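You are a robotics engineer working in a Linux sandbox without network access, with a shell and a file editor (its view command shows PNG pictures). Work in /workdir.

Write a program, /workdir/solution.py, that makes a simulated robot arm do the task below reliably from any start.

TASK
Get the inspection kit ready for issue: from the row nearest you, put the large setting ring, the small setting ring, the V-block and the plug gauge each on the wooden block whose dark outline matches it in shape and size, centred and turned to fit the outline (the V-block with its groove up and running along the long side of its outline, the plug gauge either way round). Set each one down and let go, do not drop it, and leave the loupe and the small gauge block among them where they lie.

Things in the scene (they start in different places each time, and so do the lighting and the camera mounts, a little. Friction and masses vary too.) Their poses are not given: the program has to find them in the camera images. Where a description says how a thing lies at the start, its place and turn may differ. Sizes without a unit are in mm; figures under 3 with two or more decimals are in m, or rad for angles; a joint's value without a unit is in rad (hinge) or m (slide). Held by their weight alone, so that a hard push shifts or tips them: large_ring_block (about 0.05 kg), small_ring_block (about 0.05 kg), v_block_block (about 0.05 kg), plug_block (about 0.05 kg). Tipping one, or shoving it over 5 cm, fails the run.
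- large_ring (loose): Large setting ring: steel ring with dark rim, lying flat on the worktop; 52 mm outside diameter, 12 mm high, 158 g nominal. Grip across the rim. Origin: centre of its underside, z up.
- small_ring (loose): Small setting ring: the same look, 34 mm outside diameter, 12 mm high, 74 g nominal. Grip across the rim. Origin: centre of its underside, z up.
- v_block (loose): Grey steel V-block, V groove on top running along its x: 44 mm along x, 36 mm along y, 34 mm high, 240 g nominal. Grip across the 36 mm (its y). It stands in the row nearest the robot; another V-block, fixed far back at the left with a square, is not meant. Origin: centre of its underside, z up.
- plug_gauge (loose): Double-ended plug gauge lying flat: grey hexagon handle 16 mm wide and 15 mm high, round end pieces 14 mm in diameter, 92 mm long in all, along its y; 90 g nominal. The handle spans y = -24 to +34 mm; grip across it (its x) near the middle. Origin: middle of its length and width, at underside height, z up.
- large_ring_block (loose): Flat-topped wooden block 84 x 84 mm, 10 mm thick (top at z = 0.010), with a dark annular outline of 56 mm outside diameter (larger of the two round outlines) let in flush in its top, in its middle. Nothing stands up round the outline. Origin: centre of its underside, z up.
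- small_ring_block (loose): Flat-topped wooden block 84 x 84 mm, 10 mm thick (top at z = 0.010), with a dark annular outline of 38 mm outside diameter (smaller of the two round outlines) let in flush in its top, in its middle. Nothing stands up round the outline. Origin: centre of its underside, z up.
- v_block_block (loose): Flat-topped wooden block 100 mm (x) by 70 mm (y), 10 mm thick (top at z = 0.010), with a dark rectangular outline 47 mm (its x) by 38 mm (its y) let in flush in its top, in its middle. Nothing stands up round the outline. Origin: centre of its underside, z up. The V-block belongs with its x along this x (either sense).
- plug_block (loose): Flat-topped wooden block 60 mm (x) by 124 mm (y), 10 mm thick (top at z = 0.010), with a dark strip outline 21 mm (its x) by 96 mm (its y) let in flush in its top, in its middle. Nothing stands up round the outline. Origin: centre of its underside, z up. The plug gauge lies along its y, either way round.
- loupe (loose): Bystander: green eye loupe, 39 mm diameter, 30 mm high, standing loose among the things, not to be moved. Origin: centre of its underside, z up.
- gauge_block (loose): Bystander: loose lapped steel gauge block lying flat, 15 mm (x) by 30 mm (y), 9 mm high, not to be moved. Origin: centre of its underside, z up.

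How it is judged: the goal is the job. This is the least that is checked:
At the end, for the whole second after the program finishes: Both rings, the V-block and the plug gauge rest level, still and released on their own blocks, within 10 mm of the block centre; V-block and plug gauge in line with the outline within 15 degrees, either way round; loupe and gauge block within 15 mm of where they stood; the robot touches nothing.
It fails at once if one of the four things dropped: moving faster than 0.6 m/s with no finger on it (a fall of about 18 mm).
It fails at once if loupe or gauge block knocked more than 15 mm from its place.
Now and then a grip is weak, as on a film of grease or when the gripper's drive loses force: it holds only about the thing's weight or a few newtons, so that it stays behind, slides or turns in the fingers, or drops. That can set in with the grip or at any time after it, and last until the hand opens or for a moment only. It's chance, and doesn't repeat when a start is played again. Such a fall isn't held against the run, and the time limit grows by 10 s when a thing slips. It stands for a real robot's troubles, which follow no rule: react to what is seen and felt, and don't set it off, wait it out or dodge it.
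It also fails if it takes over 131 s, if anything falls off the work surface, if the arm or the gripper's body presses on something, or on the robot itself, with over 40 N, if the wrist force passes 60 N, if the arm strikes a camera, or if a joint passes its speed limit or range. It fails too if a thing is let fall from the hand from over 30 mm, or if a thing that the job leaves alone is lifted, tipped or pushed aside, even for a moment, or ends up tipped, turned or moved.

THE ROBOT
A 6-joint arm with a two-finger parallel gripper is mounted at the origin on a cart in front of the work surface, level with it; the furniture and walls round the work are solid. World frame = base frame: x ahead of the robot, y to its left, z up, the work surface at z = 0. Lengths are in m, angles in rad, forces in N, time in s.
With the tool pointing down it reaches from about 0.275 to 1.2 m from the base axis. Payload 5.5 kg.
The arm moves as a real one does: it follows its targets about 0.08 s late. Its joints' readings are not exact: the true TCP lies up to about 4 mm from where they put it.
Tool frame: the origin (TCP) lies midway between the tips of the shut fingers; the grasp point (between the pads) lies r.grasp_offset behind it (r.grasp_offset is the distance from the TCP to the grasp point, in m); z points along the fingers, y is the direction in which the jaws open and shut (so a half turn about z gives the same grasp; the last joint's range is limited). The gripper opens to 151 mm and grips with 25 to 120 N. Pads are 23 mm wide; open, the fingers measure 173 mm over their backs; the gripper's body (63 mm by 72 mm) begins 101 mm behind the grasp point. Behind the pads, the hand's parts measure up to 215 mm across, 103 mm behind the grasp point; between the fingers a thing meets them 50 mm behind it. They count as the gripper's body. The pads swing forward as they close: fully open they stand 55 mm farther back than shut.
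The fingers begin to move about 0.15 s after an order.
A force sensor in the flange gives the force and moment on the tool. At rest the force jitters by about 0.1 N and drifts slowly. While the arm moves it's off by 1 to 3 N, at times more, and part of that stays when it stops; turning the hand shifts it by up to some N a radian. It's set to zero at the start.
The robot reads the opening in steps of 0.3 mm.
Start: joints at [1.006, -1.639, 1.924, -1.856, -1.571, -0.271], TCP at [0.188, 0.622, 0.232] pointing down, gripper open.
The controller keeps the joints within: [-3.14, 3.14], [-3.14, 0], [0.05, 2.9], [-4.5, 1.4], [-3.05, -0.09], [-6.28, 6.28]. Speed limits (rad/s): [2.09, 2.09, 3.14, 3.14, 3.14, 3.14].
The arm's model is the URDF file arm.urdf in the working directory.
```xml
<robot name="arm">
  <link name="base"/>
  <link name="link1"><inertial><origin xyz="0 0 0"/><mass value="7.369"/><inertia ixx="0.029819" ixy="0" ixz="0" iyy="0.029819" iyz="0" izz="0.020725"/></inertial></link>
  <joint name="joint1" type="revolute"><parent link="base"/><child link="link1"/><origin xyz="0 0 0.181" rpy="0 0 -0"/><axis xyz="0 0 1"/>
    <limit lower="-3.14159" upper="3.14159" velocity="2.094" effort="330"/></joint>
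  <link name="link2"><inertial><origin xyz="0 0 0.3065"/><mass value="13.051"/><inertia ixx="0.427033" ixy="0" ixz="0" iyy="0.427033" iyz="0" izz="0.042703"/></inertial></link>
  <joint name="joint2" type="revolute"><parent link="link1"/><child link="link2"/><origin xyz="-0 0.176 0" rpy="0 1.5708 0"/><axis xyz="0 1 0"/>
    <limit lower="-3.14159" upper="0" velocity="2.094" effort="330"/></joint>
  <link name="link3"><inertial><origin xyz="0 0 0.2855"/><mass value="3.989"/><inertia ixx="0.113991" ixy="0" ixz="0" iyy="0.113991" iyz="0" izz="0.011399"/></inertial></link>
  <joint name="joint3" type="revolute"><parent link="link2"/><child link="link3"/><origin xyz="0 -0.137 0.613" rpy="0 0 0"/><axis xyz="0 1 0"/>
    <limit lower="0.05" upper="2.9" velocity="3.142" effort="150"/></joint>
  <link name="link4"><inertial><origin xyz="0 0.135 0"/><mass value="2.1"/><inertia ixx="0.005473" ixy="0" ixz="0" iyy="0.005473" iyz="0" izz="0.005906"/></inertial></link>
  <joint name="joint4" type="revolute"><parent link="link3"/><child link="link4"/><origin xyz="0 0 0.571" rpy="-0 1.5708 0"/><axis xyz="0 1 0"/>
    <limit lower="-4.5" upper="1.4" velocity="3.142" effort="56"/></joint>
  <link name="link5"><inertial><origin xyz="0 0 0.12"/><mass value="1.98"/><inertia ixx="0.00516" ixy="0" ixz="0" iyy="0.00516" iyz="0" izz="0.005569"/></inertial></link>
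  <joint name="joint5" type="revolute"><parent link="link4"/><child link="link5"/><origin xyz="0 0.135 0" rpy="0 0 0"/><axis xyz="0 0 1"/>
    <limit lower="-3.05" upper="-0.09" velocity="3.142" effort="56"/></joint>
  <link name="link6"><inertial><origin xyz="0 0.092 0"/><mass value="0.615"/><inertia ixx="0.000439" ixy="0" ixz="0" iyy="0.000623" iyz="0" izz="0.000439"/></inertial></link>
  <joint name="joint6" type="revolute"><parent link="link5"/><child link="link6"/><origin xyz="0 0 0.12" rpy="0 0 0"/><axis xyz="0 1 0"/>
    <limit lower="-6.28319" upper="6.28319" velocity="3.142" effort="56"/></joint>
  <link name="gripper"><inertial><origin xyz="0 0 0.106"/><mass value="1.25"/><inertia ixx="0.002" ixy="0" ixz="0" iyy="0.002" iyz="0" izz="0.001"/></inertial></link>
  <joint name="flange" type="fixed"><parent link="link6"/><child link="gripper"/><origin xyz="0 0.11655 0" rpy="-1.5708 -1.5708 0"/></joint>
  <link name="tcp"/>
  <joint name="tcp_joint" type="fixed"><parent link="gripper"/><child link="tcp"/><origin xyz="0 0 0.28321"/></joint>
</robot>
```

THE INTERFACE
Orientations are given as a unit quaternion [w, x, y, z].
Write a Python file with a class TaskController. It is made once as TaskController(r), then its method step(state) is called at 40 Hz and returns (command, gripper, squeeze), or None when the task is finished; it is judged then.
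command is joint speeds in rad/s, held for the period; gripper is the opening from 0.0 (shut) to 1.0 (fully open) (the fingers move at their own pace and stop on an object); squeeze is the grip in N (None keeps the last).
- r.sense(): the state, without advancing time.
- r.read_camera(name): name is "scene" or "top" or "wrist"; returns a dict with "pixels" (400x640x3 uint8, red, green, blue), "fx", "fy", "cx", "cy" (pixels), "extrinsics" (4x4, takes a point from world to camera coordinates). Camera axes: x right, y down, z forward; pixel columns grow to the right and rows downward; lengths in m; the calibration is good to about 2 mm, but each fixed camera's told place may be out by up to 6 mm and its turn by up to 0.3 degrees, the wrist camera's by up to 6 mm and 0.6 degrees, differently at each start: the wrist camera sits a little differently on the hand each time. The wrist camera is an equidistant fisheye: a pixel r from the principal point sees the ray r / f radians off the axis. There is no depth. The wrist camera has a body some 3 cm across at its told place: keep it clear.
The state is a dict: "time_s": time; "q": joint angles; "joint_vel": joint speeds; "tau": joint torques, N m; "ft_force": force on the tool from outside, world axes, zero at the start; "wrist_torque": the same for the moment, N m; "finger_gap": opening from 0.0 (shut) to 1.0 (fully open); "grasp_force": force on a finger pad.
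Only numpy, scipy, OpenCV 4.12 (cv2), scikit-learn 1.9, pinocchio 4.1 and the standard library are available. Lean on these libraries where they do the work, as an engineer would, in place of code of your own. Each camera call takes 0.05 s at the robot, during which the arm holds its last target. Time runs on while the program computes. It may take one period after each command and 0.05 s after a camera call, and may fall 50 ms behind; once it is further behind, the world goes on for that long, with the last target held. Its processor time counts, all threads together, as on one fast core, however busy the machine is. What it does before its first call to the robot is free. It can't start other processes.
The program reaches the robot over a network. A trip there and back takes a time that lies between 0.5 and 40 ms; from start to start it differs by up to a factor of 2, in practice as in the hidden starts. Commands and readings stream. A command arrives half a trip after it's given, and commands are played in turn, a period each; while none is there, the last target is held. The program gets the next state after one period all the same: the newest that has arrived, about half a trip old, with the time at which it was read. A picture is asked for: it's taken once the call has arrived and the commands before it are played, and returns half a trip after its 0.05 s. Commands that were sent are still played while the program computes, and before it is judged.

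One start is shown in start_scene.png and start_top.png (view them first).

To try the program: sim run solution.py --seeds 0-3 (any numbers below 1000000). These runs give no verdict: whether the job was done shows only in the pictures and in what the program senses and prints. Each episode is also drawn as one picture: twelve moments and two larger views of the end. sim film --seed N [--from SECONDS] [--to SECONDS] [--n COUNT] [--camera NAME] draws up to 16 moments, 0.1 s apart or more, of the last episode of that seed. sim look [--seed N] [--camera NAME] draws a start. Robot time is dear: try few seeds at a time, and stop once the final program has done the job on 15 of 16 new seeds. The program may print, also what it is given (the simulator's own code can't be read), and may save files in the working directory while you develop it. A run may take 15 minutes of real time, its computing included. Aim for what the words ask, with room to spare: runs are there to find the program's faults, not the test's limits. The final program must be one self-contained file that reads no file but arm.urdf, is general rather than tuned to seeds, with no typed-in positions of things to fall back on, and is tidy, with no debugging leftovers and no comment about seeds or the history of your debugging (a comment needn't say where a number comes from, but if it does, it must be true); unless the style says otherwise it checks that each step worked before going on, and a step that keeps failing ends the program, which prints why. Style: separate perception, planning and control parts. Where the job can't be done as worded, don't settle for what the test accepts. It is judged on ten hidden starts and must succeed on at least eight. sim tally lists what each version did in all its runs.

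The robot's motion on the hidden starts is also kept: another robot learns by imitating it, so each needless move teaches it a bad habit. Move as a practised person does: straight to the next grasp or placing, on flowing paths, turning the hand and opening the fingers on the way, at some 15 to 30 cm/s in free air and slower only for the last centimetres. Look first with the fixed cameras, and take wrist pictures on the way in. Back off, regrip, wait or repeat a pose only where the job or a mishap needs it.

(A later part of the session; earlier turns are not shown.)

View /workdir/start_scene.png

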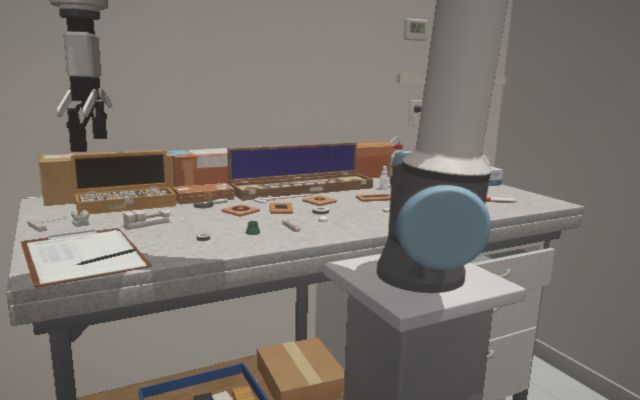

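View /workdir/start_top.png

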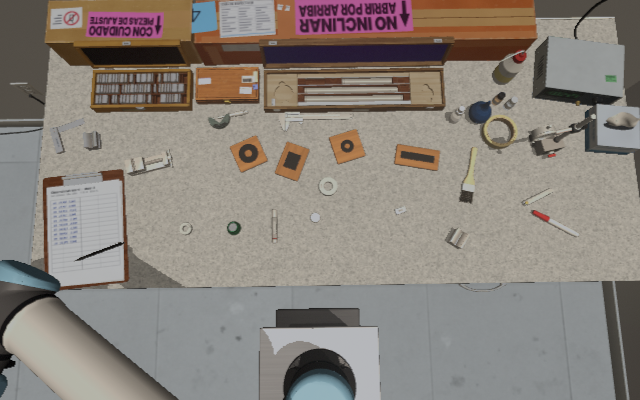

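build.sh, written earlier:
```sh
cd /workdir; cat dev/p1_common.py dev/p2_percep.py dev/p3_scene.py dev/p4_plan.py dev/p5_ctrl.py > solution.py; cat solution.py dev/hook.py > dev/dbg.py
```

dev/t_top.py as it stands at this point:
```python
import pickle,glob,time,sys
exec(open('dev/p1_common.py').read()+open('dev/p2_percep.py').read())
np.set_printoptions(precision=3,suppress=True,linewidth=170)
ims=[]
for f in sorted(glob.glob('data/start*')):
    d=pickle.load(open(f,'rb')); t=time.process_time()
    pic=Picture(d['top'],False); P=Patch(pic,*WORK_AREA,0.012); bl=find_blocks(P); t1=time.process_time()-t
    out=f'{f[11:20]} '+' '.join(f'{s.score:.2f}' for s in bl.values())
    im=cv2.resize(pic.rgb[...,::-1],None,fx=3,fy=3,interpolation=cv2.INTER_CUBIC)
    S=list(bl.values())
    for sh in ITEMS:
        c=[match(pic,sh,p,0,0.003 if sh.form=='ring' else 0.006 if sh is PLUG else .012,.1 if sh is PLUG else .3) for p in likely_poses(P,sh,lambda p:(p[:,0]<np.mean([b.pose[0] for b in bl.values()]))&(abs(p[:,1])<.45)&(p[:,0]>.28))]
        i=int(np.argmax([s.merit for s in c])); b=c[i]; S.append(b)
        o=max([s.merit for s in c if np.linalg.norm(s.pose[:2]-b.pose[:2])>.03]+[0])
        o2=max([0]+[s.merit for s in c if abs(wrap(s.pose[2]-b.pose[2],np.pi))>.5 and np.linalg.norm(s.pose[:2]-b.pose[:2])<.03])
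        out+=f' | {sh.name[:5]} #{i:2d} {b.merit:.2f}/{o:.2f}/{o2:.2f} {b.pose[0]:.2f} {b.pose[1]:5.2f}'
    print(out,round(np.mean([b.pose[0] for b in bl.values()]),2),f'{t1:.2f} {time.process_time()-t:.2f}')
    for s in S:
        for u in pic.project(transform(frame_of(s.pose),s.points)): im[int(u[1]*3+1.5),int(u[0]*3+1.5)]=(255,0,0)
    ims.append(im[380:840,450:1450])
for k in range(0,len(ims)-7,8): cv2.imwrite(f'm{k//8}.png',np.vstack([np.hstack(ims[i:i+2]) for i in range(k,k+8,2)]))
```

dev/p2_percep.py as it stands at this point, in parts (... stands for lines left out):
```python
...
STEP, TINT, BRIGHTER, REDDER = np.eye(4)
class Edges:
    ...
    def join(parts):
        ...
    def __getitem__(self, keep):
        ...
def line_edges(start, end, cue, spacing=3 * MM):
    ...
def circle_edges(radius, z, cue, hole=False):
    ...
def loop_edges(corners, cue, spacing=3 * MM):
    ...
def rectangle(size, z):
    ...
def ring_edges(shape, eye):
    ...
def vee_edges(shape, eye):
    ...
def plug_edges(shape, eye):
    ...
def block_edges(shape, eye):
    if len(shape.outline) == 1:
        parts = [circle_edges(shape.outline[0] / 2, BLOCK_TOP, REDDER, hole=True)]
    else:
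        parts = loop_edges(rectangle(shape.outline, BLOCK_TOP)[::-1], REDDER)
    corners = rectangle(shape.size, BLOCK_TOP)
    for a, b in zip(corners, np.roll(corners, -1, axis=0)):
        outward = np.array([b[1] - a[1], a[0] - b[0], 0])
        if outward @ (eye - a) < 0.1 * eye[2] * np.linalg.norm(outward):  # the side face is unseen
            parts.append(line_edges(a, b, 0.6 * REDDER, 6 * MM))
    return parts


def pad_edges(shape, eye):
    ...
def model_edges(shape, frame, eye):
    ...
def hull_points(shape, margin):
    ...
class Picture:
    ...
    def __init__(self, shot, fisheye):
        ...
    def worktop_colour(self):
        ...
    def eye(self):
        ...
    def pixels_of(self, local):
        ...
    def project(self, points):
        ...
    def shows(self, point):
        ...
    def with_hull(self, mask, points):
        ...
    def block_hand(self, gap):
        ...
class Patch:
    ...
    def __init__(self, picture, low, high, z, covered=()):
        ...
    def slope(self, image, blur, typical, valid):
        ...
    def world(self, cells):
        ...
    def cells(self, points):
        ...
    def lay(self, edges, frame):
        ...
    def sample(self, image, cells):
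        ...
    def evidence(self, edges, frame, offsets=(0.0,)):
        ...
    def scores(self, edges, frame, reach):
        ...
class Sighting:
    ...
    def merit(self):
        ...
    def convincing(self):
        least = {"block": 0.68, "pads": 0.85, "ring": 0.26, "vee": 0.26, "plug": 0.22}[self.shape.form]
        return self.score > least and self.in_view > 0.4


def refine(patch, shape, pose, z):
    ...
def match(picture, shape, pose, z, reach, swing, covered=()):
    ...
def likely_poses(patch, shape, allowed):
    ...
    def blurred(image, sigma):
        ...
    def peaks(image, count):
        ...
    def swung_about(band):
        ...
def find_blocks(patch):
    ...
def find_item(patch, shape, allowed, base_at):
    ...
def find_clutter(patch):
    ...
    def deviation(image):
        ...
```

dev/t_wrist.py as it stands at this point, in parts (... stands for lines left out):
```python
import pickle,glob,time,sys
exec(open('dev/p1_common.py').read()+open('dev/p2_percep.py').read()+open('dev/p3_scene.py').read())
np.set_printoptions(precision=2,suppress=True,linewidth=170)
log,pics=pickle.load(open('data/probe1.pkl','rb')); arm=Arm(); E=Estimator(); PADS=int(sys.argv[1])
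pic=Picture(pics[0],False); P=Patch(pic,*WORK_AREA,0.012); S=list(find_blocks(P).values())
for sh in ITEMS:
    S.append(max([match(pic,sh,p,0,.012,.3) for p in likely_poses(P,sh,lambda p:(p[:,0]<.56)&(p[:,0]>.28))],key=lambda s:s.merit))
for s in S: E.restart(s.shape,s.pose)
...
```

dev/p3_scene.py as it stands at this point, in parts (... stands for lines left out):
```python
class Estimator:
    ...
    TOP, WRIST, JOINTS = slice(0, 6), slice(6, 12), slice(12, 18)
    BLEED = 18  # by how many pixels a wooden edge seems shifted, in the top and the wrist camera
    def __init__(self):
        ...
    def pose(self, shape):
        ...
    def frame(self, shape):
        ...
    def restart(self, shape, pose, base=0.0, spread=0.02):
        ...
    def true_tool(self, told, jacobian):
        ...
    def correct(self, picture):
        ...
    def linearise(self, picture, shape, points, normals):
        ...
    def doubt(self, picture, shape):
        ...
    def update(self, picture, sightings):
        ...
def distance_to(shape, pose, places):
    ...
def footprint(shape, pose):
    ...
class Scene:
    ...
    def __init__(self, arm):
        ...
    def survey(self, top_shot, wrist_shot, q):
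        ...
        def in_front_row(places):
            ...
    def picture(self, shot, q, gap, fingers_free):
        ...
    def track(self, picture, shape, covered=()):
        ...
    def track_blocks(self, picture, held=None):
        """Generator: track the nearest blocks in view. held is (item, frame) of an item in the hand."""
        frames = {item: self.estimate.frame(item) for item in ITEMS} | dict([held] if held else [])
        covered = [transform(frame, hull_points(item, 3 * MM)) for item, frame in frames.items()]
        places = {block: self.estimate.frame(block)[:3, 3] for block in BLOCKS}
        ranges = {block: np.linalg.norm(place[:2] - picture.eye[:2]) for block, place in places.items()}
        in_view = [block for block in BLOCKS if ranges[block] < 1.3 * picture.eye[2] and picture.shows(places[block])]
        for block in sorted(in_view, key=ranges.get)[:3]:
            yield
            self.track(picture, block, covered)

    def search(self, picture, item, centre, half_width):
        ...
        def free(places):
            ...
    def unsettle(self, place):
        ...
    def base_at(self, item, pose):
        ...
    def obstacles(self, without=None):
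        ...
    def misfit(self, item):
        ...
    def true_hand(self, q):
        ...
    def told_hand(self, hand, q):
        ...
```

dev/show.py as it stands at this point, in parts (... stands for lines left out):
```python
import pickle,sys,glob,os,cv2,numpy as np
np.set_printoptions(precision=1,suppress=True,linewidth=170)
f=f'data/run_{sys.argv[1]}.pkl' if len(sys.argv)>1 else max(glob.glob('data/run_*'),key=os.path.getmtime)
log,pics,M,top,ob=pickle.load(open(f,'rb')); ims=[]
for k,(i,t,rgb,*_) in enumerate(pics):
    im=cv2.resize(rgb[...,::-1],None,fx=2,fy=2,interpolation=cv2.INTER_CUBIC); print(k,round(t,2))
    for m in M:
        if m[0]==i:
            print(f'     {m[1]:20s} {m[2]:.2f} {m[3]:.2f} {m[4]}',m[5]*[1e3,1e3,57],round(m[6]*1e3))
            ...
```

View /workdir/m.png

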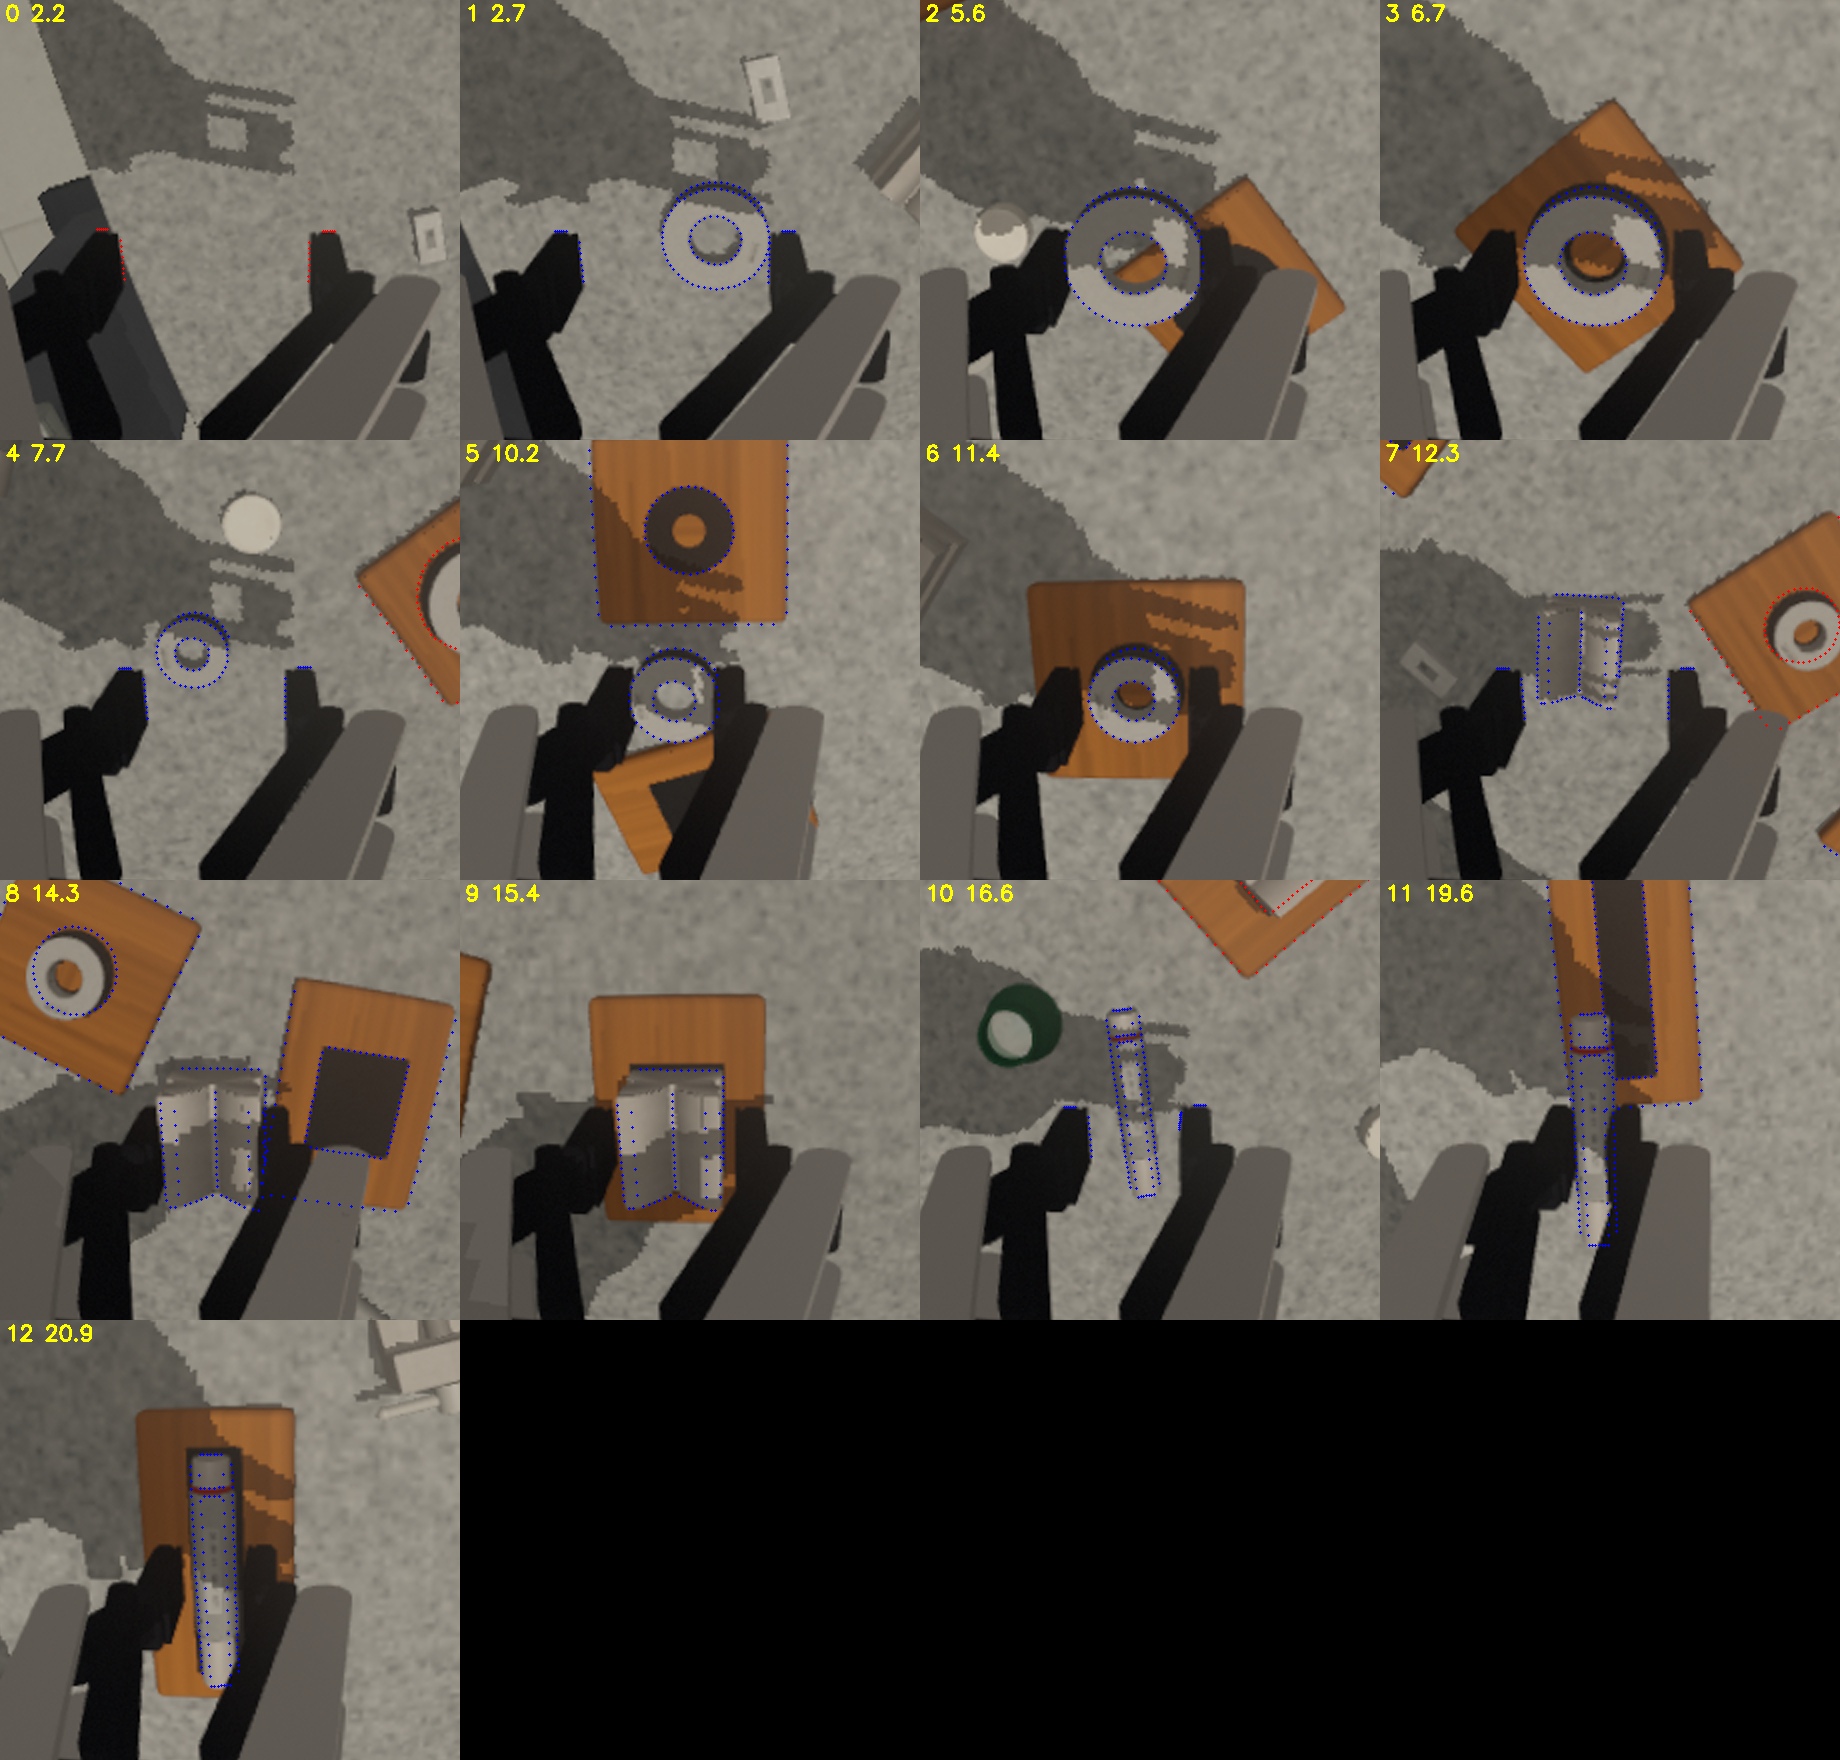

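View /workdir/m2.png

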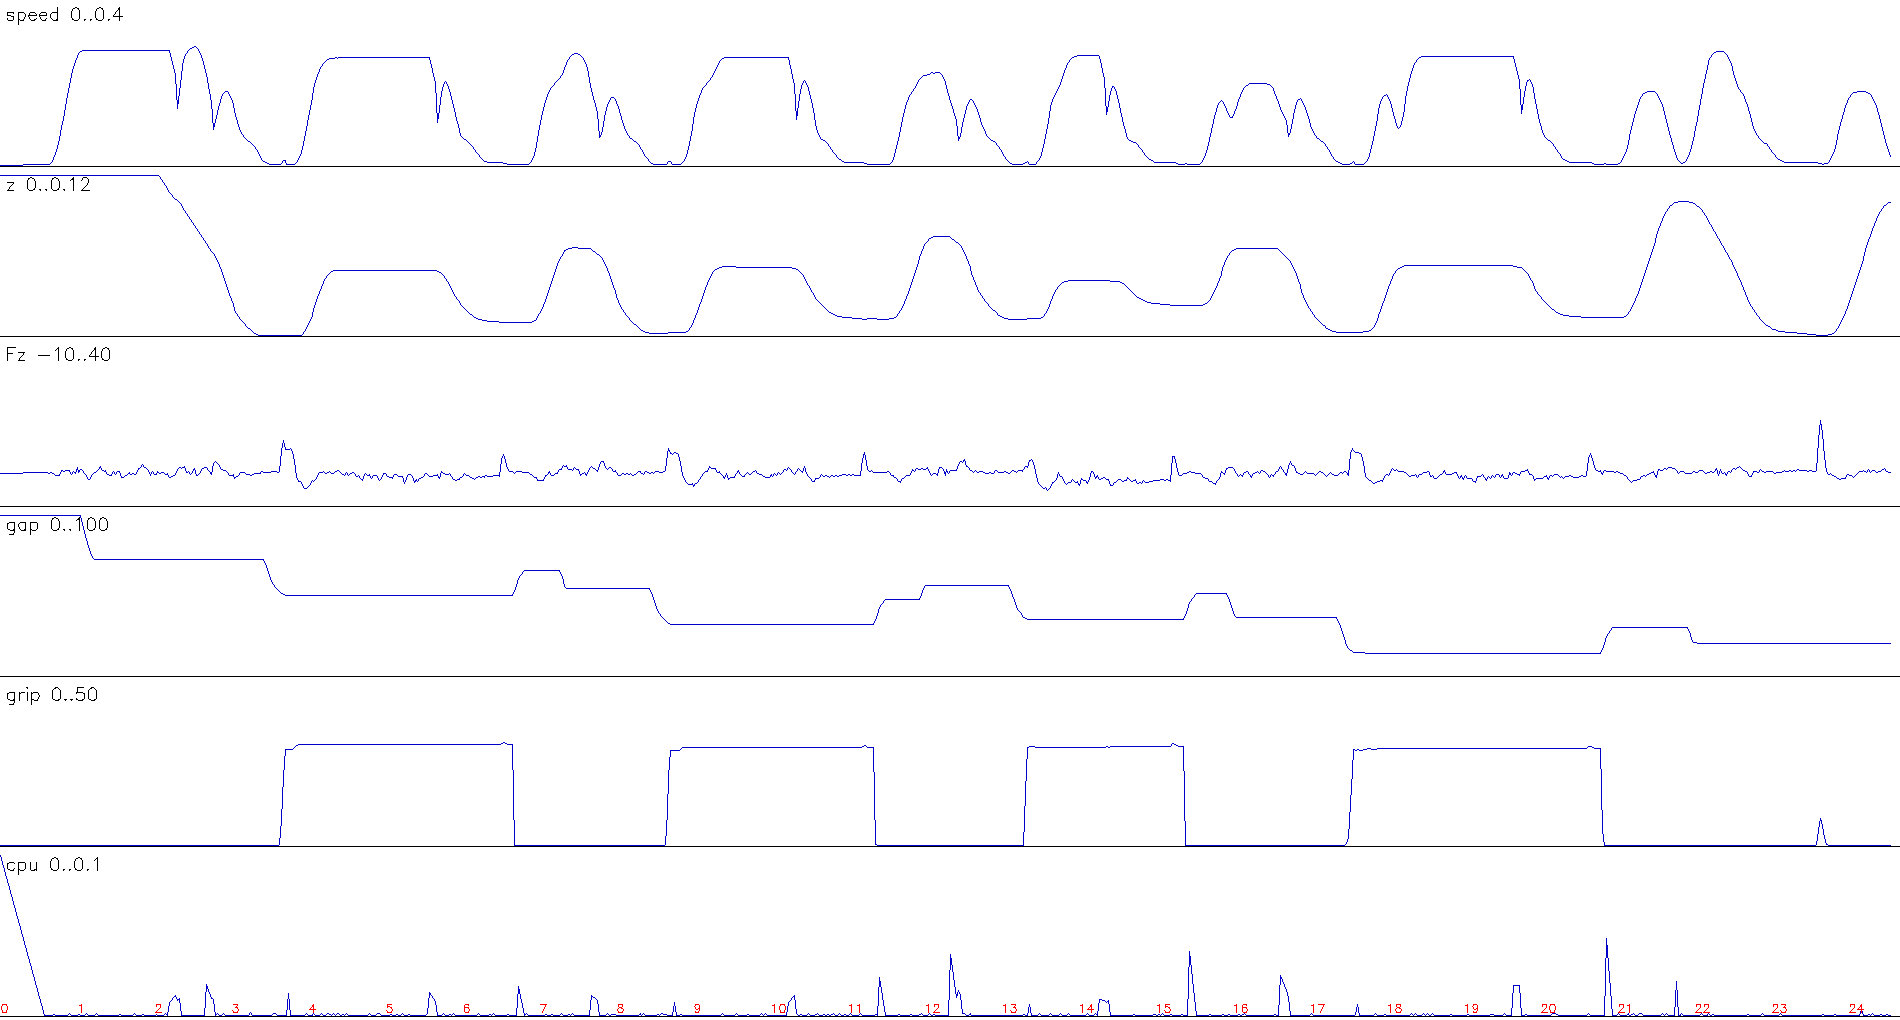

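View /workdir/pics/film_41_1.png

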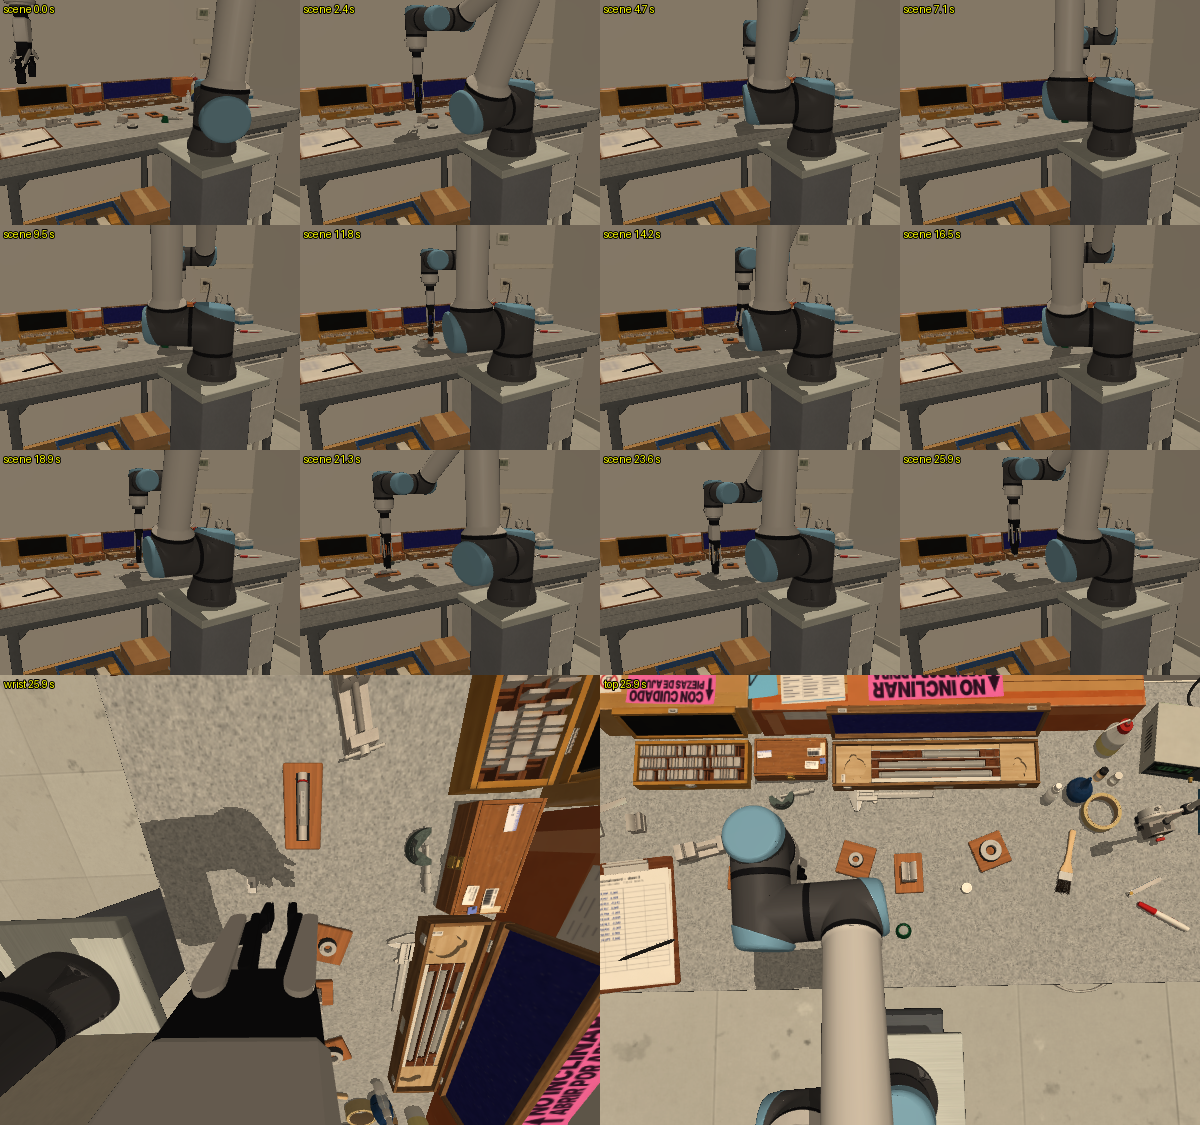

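```bash
cd /workdir; python3 - <<'E'
s=open('dev/p2_percep.py').read()
s=s.replace("corners = rectangle(shape.size, BLOCK_TOP)\n","corners = rectangle(shape.size, BLOCK_TOP - 1.5 * MM)  # the edges are rounded off\n").replace("0.6 * REDDER, 6 * MM","0.3 * REDDER, 6 * MM")
s=s.replace("self.score > least and self.in_view > 0.4",'self.score > least and self.in_view > (0.5 if self.shape.form == "block" else 0.3)')
open('dev/p2_percep.py','w').write(s)
s=open('dev/p3_scene.py').read()
a=s.index("        places = {block"); b=s.index("            yield\n")
s=s[:a]+'''        places = {block: self.estimate.frame(block)[:3, 3] for item, block in BLOCK_OF.items()
                  if self.misfit(item)[0] > 10 * MM}
        ranges = {block: np.linalg.norm(place[:2] - picture.eye[:2]) for block, place in places.items()
                  if picture.shows(place)}
        for block in sorted((b for b in ranges if ranges[b] < 1.3 * picture.eye[2]), key=ranges.get)[:3]:
'''+s[b:]
s=s.replace("the nearest blocks in view","the nearest empty blocks in view")
open('dev/p3_scene.py','w').write(s)
s=open('dev/p5_ctrl.py').read()
s=s.replace("over - 14","over - 11")
open('dev/p5_ctrl.py','w').write(s)
E
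sh dev/build.sh; sim run dev/dbg.py --seeds 2-7
cat > dev/stats.py <<'E'
import pickle,glob,collections,numpy as np,os,sys
np.set_printoptions(precision=2,suppress=True,linewidth=170)
D=collections.defaultdict(list)
for f in sorted(glob.glob('data/run_*'),key=os.path.getmtime)[-int(sys.argv[1]):]:
    for m in pickle.load(open(f,'rb'))[2]: D[m[1]].append((m[2],m[3],np.hypot(*m[5][:2])*1e3,m[4]))
for k,v in D.items():
    v=np.array(v); print(k,len(v),'score',np.sort(v[:,0])[:6],'view',np.sort(v[:,1])[:4],'dev',np.sort(v[:,2])[-5:],'rej',(v[:,3]==0).sum())
E
python3 dev/stats.py 6
```

```text
seed 2: ran (26.69 s, 1.09 s of it while the program computed)
  peaks (forces smoothed over 0.04 s; joint_speed as a share of its limit): {'wrist_N': 13.31, 'joint_speed': 0.49}
  printed:
    6.3 s, small ring: in place, seen 0.1 mm and 0.0 degrees off.
    11.2 s, large ring: in place, seen 0.5 mm and 0.0 degrees off.
    15.8 s, plug gauge: in place, seen 0.2 mm and 0.5 degrees off.
    21.8 s, V-block: in place, seen 0.2 mm and 0.2 degrees off.
    The kit is ready.
    ZERR(est tip z at touch) mm 1.45 told 0.52
    log 102267138
seed 3: ran (25.34 s, 0.99 s of it while the program computed)
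  peaks (forces smoothed over 0.04 s; joint_speed as a share of its limit): {'wrist_N': 12.37, 'joint_speed': 0.3}
  printed:
    5.9 s, V-block: in place, seen 0.5 mm and 0.6 degrees off.
    11.4 s, plug gauge: in place, seen 0.2 mm and 1.6 degrees off.
    15.7 s, large ring: in place, seen 0.7 mm and 0.0 degrees off.
    20.1 s, small ring: in place, seen 0.3 mm and 0.0 degrees off.
    The kit is ready.
    ZERR(est tip z at touch) mm -0.38 told 0.35
    log 102571109
seed 4: ran (27.06 s, 0.32 s of it while the program computed)
  peaks (forces smoothed over 0.04 s; joint_speed as a share of its limit): {'wrist_N': 11.82, 'joint_speed': 0.56}
  printed:
    5.5 s, small ring: in place, seen 0.2 mm and 0.0 degrees off.
    10.0 s, V-block: in place, seen 0.2 mm and 0.0 degrees off.
    15.0 s, large ring: in place, seen 0.5 mm and 0.0 degrees off.
    21.6 s, plug gauge: in place, seen 1.5 mm and 0.3 degrees off.
    The kit is ready.
    ZERR(est tip z at touch) mm -0.71 told 0.38
    log 103700469
seed 5: ran (25.84 s, 0.92 s of it while the program computed)
  peaks (forces smoothed over 0.04 s; joint_speed as a share of its limit): {'wrist_N': 13.08, 'joint_speed': 0.32}
  printed:
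    6.5 s, small ring: in place, seen 0.4 mm and 0.0 degrees off.
    11.5 s, V-block: in place, seen 0.5 mm and 2.1 degrees off.
    16.7 s, plug gauge: in place, seen 0.5 mm and 1.8 degrees off.
    20.6 s, large ring: in place, seen 0.2 mm and 0.0 degrees off.
    The kit is ready.
    ZERR(est tip z at touch) mm -0.05 told 0.43
    log 98993543
seed 6: ran (25.14 s, 0.23 s of it while the program computed)
  peaks (forces smoothed over 0.04 s; joint_speed as a share of its limit): {'wrist_N': 36.55, 'joint_speed': 0.44}
  printed:
    6.3 s, small ring: in place, seen 0.3 mm and 0.0 degrees off.
    10.3 s, plug gauge: in place, seen 0.4 mm and 0.1 degrees off.
    14.5 s, large ring: in place, seen 1.5 mm and 0.0 degrees off.
    19.8 s, V-block: in place, seen 1.9 mm and 0.7 degrees off.
    The kit is ready.
    ZERR(est tip z at touch) mm -0.7 told 0.41
    log 92400489
seed 7: ran (24.67 s, 0.47 s of it while the program computed)
  peaks (forces smoothed over 0.04 s; joint_speed as a share of its limit): {'wrist_N': 15.06, 'joint_speed': 0.4}
  printed:
    5.2 s, plug gauge: in place, seen 0.0 mm and 1.5 degrees off.
    9.9 s, small ring: in place, seen 0.2 mm and 0.0 degrees off.
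    14.3 s, V-block: it is not seen to sit on its outline.
    15.4 s, V-block: in place, seen 0.6 mm and 0.0 degrees off.
    19.4 s, large ring: in place, seen 0.4 mm and 0.0 degrees off.
    The kit is ready.
    ZERR(est tip z at touch) mm -0.35 told 0.32
    log 91644300
seed 2 drawn, picture: /workdir/pics/film_47_2.png
seed 3 drawn, picture: /workdir/pics/film_47_3.png
seed 4 drawn, picture: /workdir/pics/film_47_4.png
seed 5 drawn, picture: /workdir/pics/film_47_5.png
seed 6 drawn, picture: /workdir/pics/film_47_6.png
seed 7 drawn, picture: /workdir/pics/film_47_7.png
6 run
fingertips 31 score [0.7  0.74 0.79 0.8  0.8  0.81] view [1. 1. 1. 1.] dev [2.63 2.87 4.6  5.03 5.99] rej 8
V-block's block 20 score [0.73 0.81 0.86 0.89 0.9  0.9 ] view [0.44 0.48 0.49 0.59] dev [ 3.41  4.48  6.35  6.66 12.9 ] rej 3
small ring's block 9 score [0.9  0.9  0.91 0.91 0.91 0.92] view [0.78 1.   1.   1.  ] dev [0.79 1.91 2.02 2.28 4.01] rej 0
V-block 27 score [0.06 0.11 0.13 0.16 0.18 0.18] view [0.44 0.44 0.46 0.46] dev [ 8.59 10.44 10.62 15.23 15.87] rej 7
plug gauge 18 score [0.25 0.43 0.44 0.46 0.48 0.49] view [0.3  0.32 0.44 0.45] dev [1.5  1.61 1.68 1.89 5.89] rej 1
plug gauge's block 12 score [0.82 0.87 0.87 0.91 0.91 0.91] view [0.45 0.46 0.61 0.7 ] dev [1.26 1.7  1.75 2.09 2.66] rej 2
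large ring 18 score [0.46 0.47 0.52 0.53 0.54 0.54] view [0.66 0.67 0.69 0.69] dev [0.97 1.08 1.33 1.53 2.55] rej 0
small ring 18 score [0.42 0.54 0.54 0.56 0.6  0.6 ] view [0.61 0.62 0.62 0.62] dev [0.8  1.14 1.93 2.53 3.12] rej 0
large ring's block 11 score [0.78 0.86 0.9  0.9  0.9  0.92] view [0.4  0.49 0.53 0.6 ] dev [0.87 0.93 3.17 3.71 4.36] rej 2
```

```bash
cd /workdir; python3 dev/show.py 92400489 | grep -v fingert; cp m2.png m3.png; cp m.png m4.png; python3 dev/show.py 91644300
```

View /workdir/m3.png

View /workdir/m.png

```text
0 1.63
     V-block's block      0.94 1.00 True [ 0.3 -6.3 -0.1] 23
1 2.11
     small ring           0.66 0.93 True [-1.7  1.9  0. ] 8
     V-block's block      0.93 0.95 True [-0.4  0.7 -0.2] 4
2 5.16
     small ring           0.76 0.65 True [0.  0.5 0. ] 10
     large ring's block   0.92 0.53 True [-2.8  2.4 -0.5] 6
3 6.29
     small ring           0.78 0.93 True [-0.1 -0.2  0. ] 13
4 7.52
     plug gauge           0.49 1.00 True [-1.1  0.1  0.3] 9
     plug gauge's block   0.92 0.74 True [ 0.1 -0.1 -0.1] 4
5 9.17
     plug gauge           0.58 0.46 True [-1.  -0.5  0.2] 10
     plug gauge's block   0.91 0.46 False [ 0.3  0.2 -0. ] 4
6 10.3
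     plug gauge           0.65 0.72 True [0.5 0.1 0.1] 13
7 11.78
     large ring           0.54 1.00 True [-0.7 -0.5  0. ] 8
     large ring's block   0.92 1.00 True [-0.1 -0.6 -1. ] 4
8 13.88
     large ring           0.53 0.69 True [-0.6 -0.8  0. ] 10
     large ring's block   0.90 0.49 False [ 0.6 -0.5  0.6] 4
9 14.53
     large ring           0.77 0.88 True [ 0.7 -1.4  0. ] 13
10 16.51
     V-block              0.58 1.00 True [1.3 4.5 2.4] 9
     V-block's block      0.94 1.00 True [-0.4  1.7  0. ] 4
11 18.58
     V-block              0.45 0.46 True [-1.3  0.8 -0.3] 10
     V-block's block      0.91 0.64 True [-0.5  0.3  0.1] 4
12 19.77
     V-block              0.48 0.73 True [2.2 0.7 1.1] 13
0 1.57
     fingertips           0.88 1.00 True [-1.2 -2.6  0.4] 12
1 2.05
     fingertips           0.70 1.00 False [-0.6  0.4  1. ] 12
     plug gauge           0.44 0.89 True [-0.6 -5.9 -1. ] 23
2 4.08
     plug gauge           0.52 0.45 True [-0.7  0.4  1.3] 10
3 5.18
     plug gauge           0.43 0.70 True [0.1 0.  1.7] 14
4 6.02
     fingertips           0.80 1.00 False [-0.1 -0.1  0.2] 12
     small ring           0.42 1.00 True [-3.1 -0.4  0. ] 8
5 8.84
     small ring           0.56 0.62 True [0.2 0.8 0. ] 10
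6 9.93
     small ring           0.54 0.87 True [ 0.  -0.2  0. ] 14
7 11.5
     fingertips           0.74 1.00 False [-0.3 -0.1 -0.6] 12
     V-block              0.56 0.96 True [-3.8  3.5 -1.5] 13
     V-block's block      0.91 0.94 True [0.2 1.5 0.1] 8
8 13.26
     V-block              0.31 0.46 True [ 0.3 -0.9 -1.2] 10
     V-block's block      0.81 0.71 True [-0.6  0.5 -0.2] 4
9 14.33
     V-block              0.18 0.75 False [ 2.5  0.2 -0.9] 13
10 15.22
     fingertips           0.91 1.00 True [ 0.1 -0.   0.1] 12
     V-block              0.06 0.76 False [-1.8  4.9 13. ] 14
     V-block              0.55 1.00 True [-1.3  3.5 -3.2] 14
     V-block              0.38 0.53 True [-10.6  -1.2 -12.2] 14
     V-block              0.18 0.81 False [ 3.9  1.7 -0.6] 14
     V-block              0.18 0.63 False [-7.9  3.3 -2.2] 14
     V-block              0.13 1.00 False [ 6.9 14.3 -5.3] 14
     V-block              0.16 1.00 False [-4.5  9.4 -1.5] 14
     V-block              0.11 0.96 False [  6.9 -13.6 -24.6] 14
     V-block              0.55 1.00 True [-0.1  0.   0.1] 13
     large ring's block   0.92 1.00 True [-1.5  2.8 -0.3] 7
11 16.45
     fingertips           0.90 1.00 True [ 1.3 -0.2  1.3] 12
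     large ring           0.47 1.00 True [-1.   0.9  0. ] 8
     large ring's block   0.90 0.98 True [-0.2  0.1 -1.9] 4
12 18.26
     large ring           0.52 0.67 True [ 0.4 -0.2  0. ] 10
     large ring's block   0.78 0.40 False [ 0.2  0.  -0. ] 4
13 19.36
     large ring           0.54 0.84 True [-0.2 -0.1  0. ] 13
```

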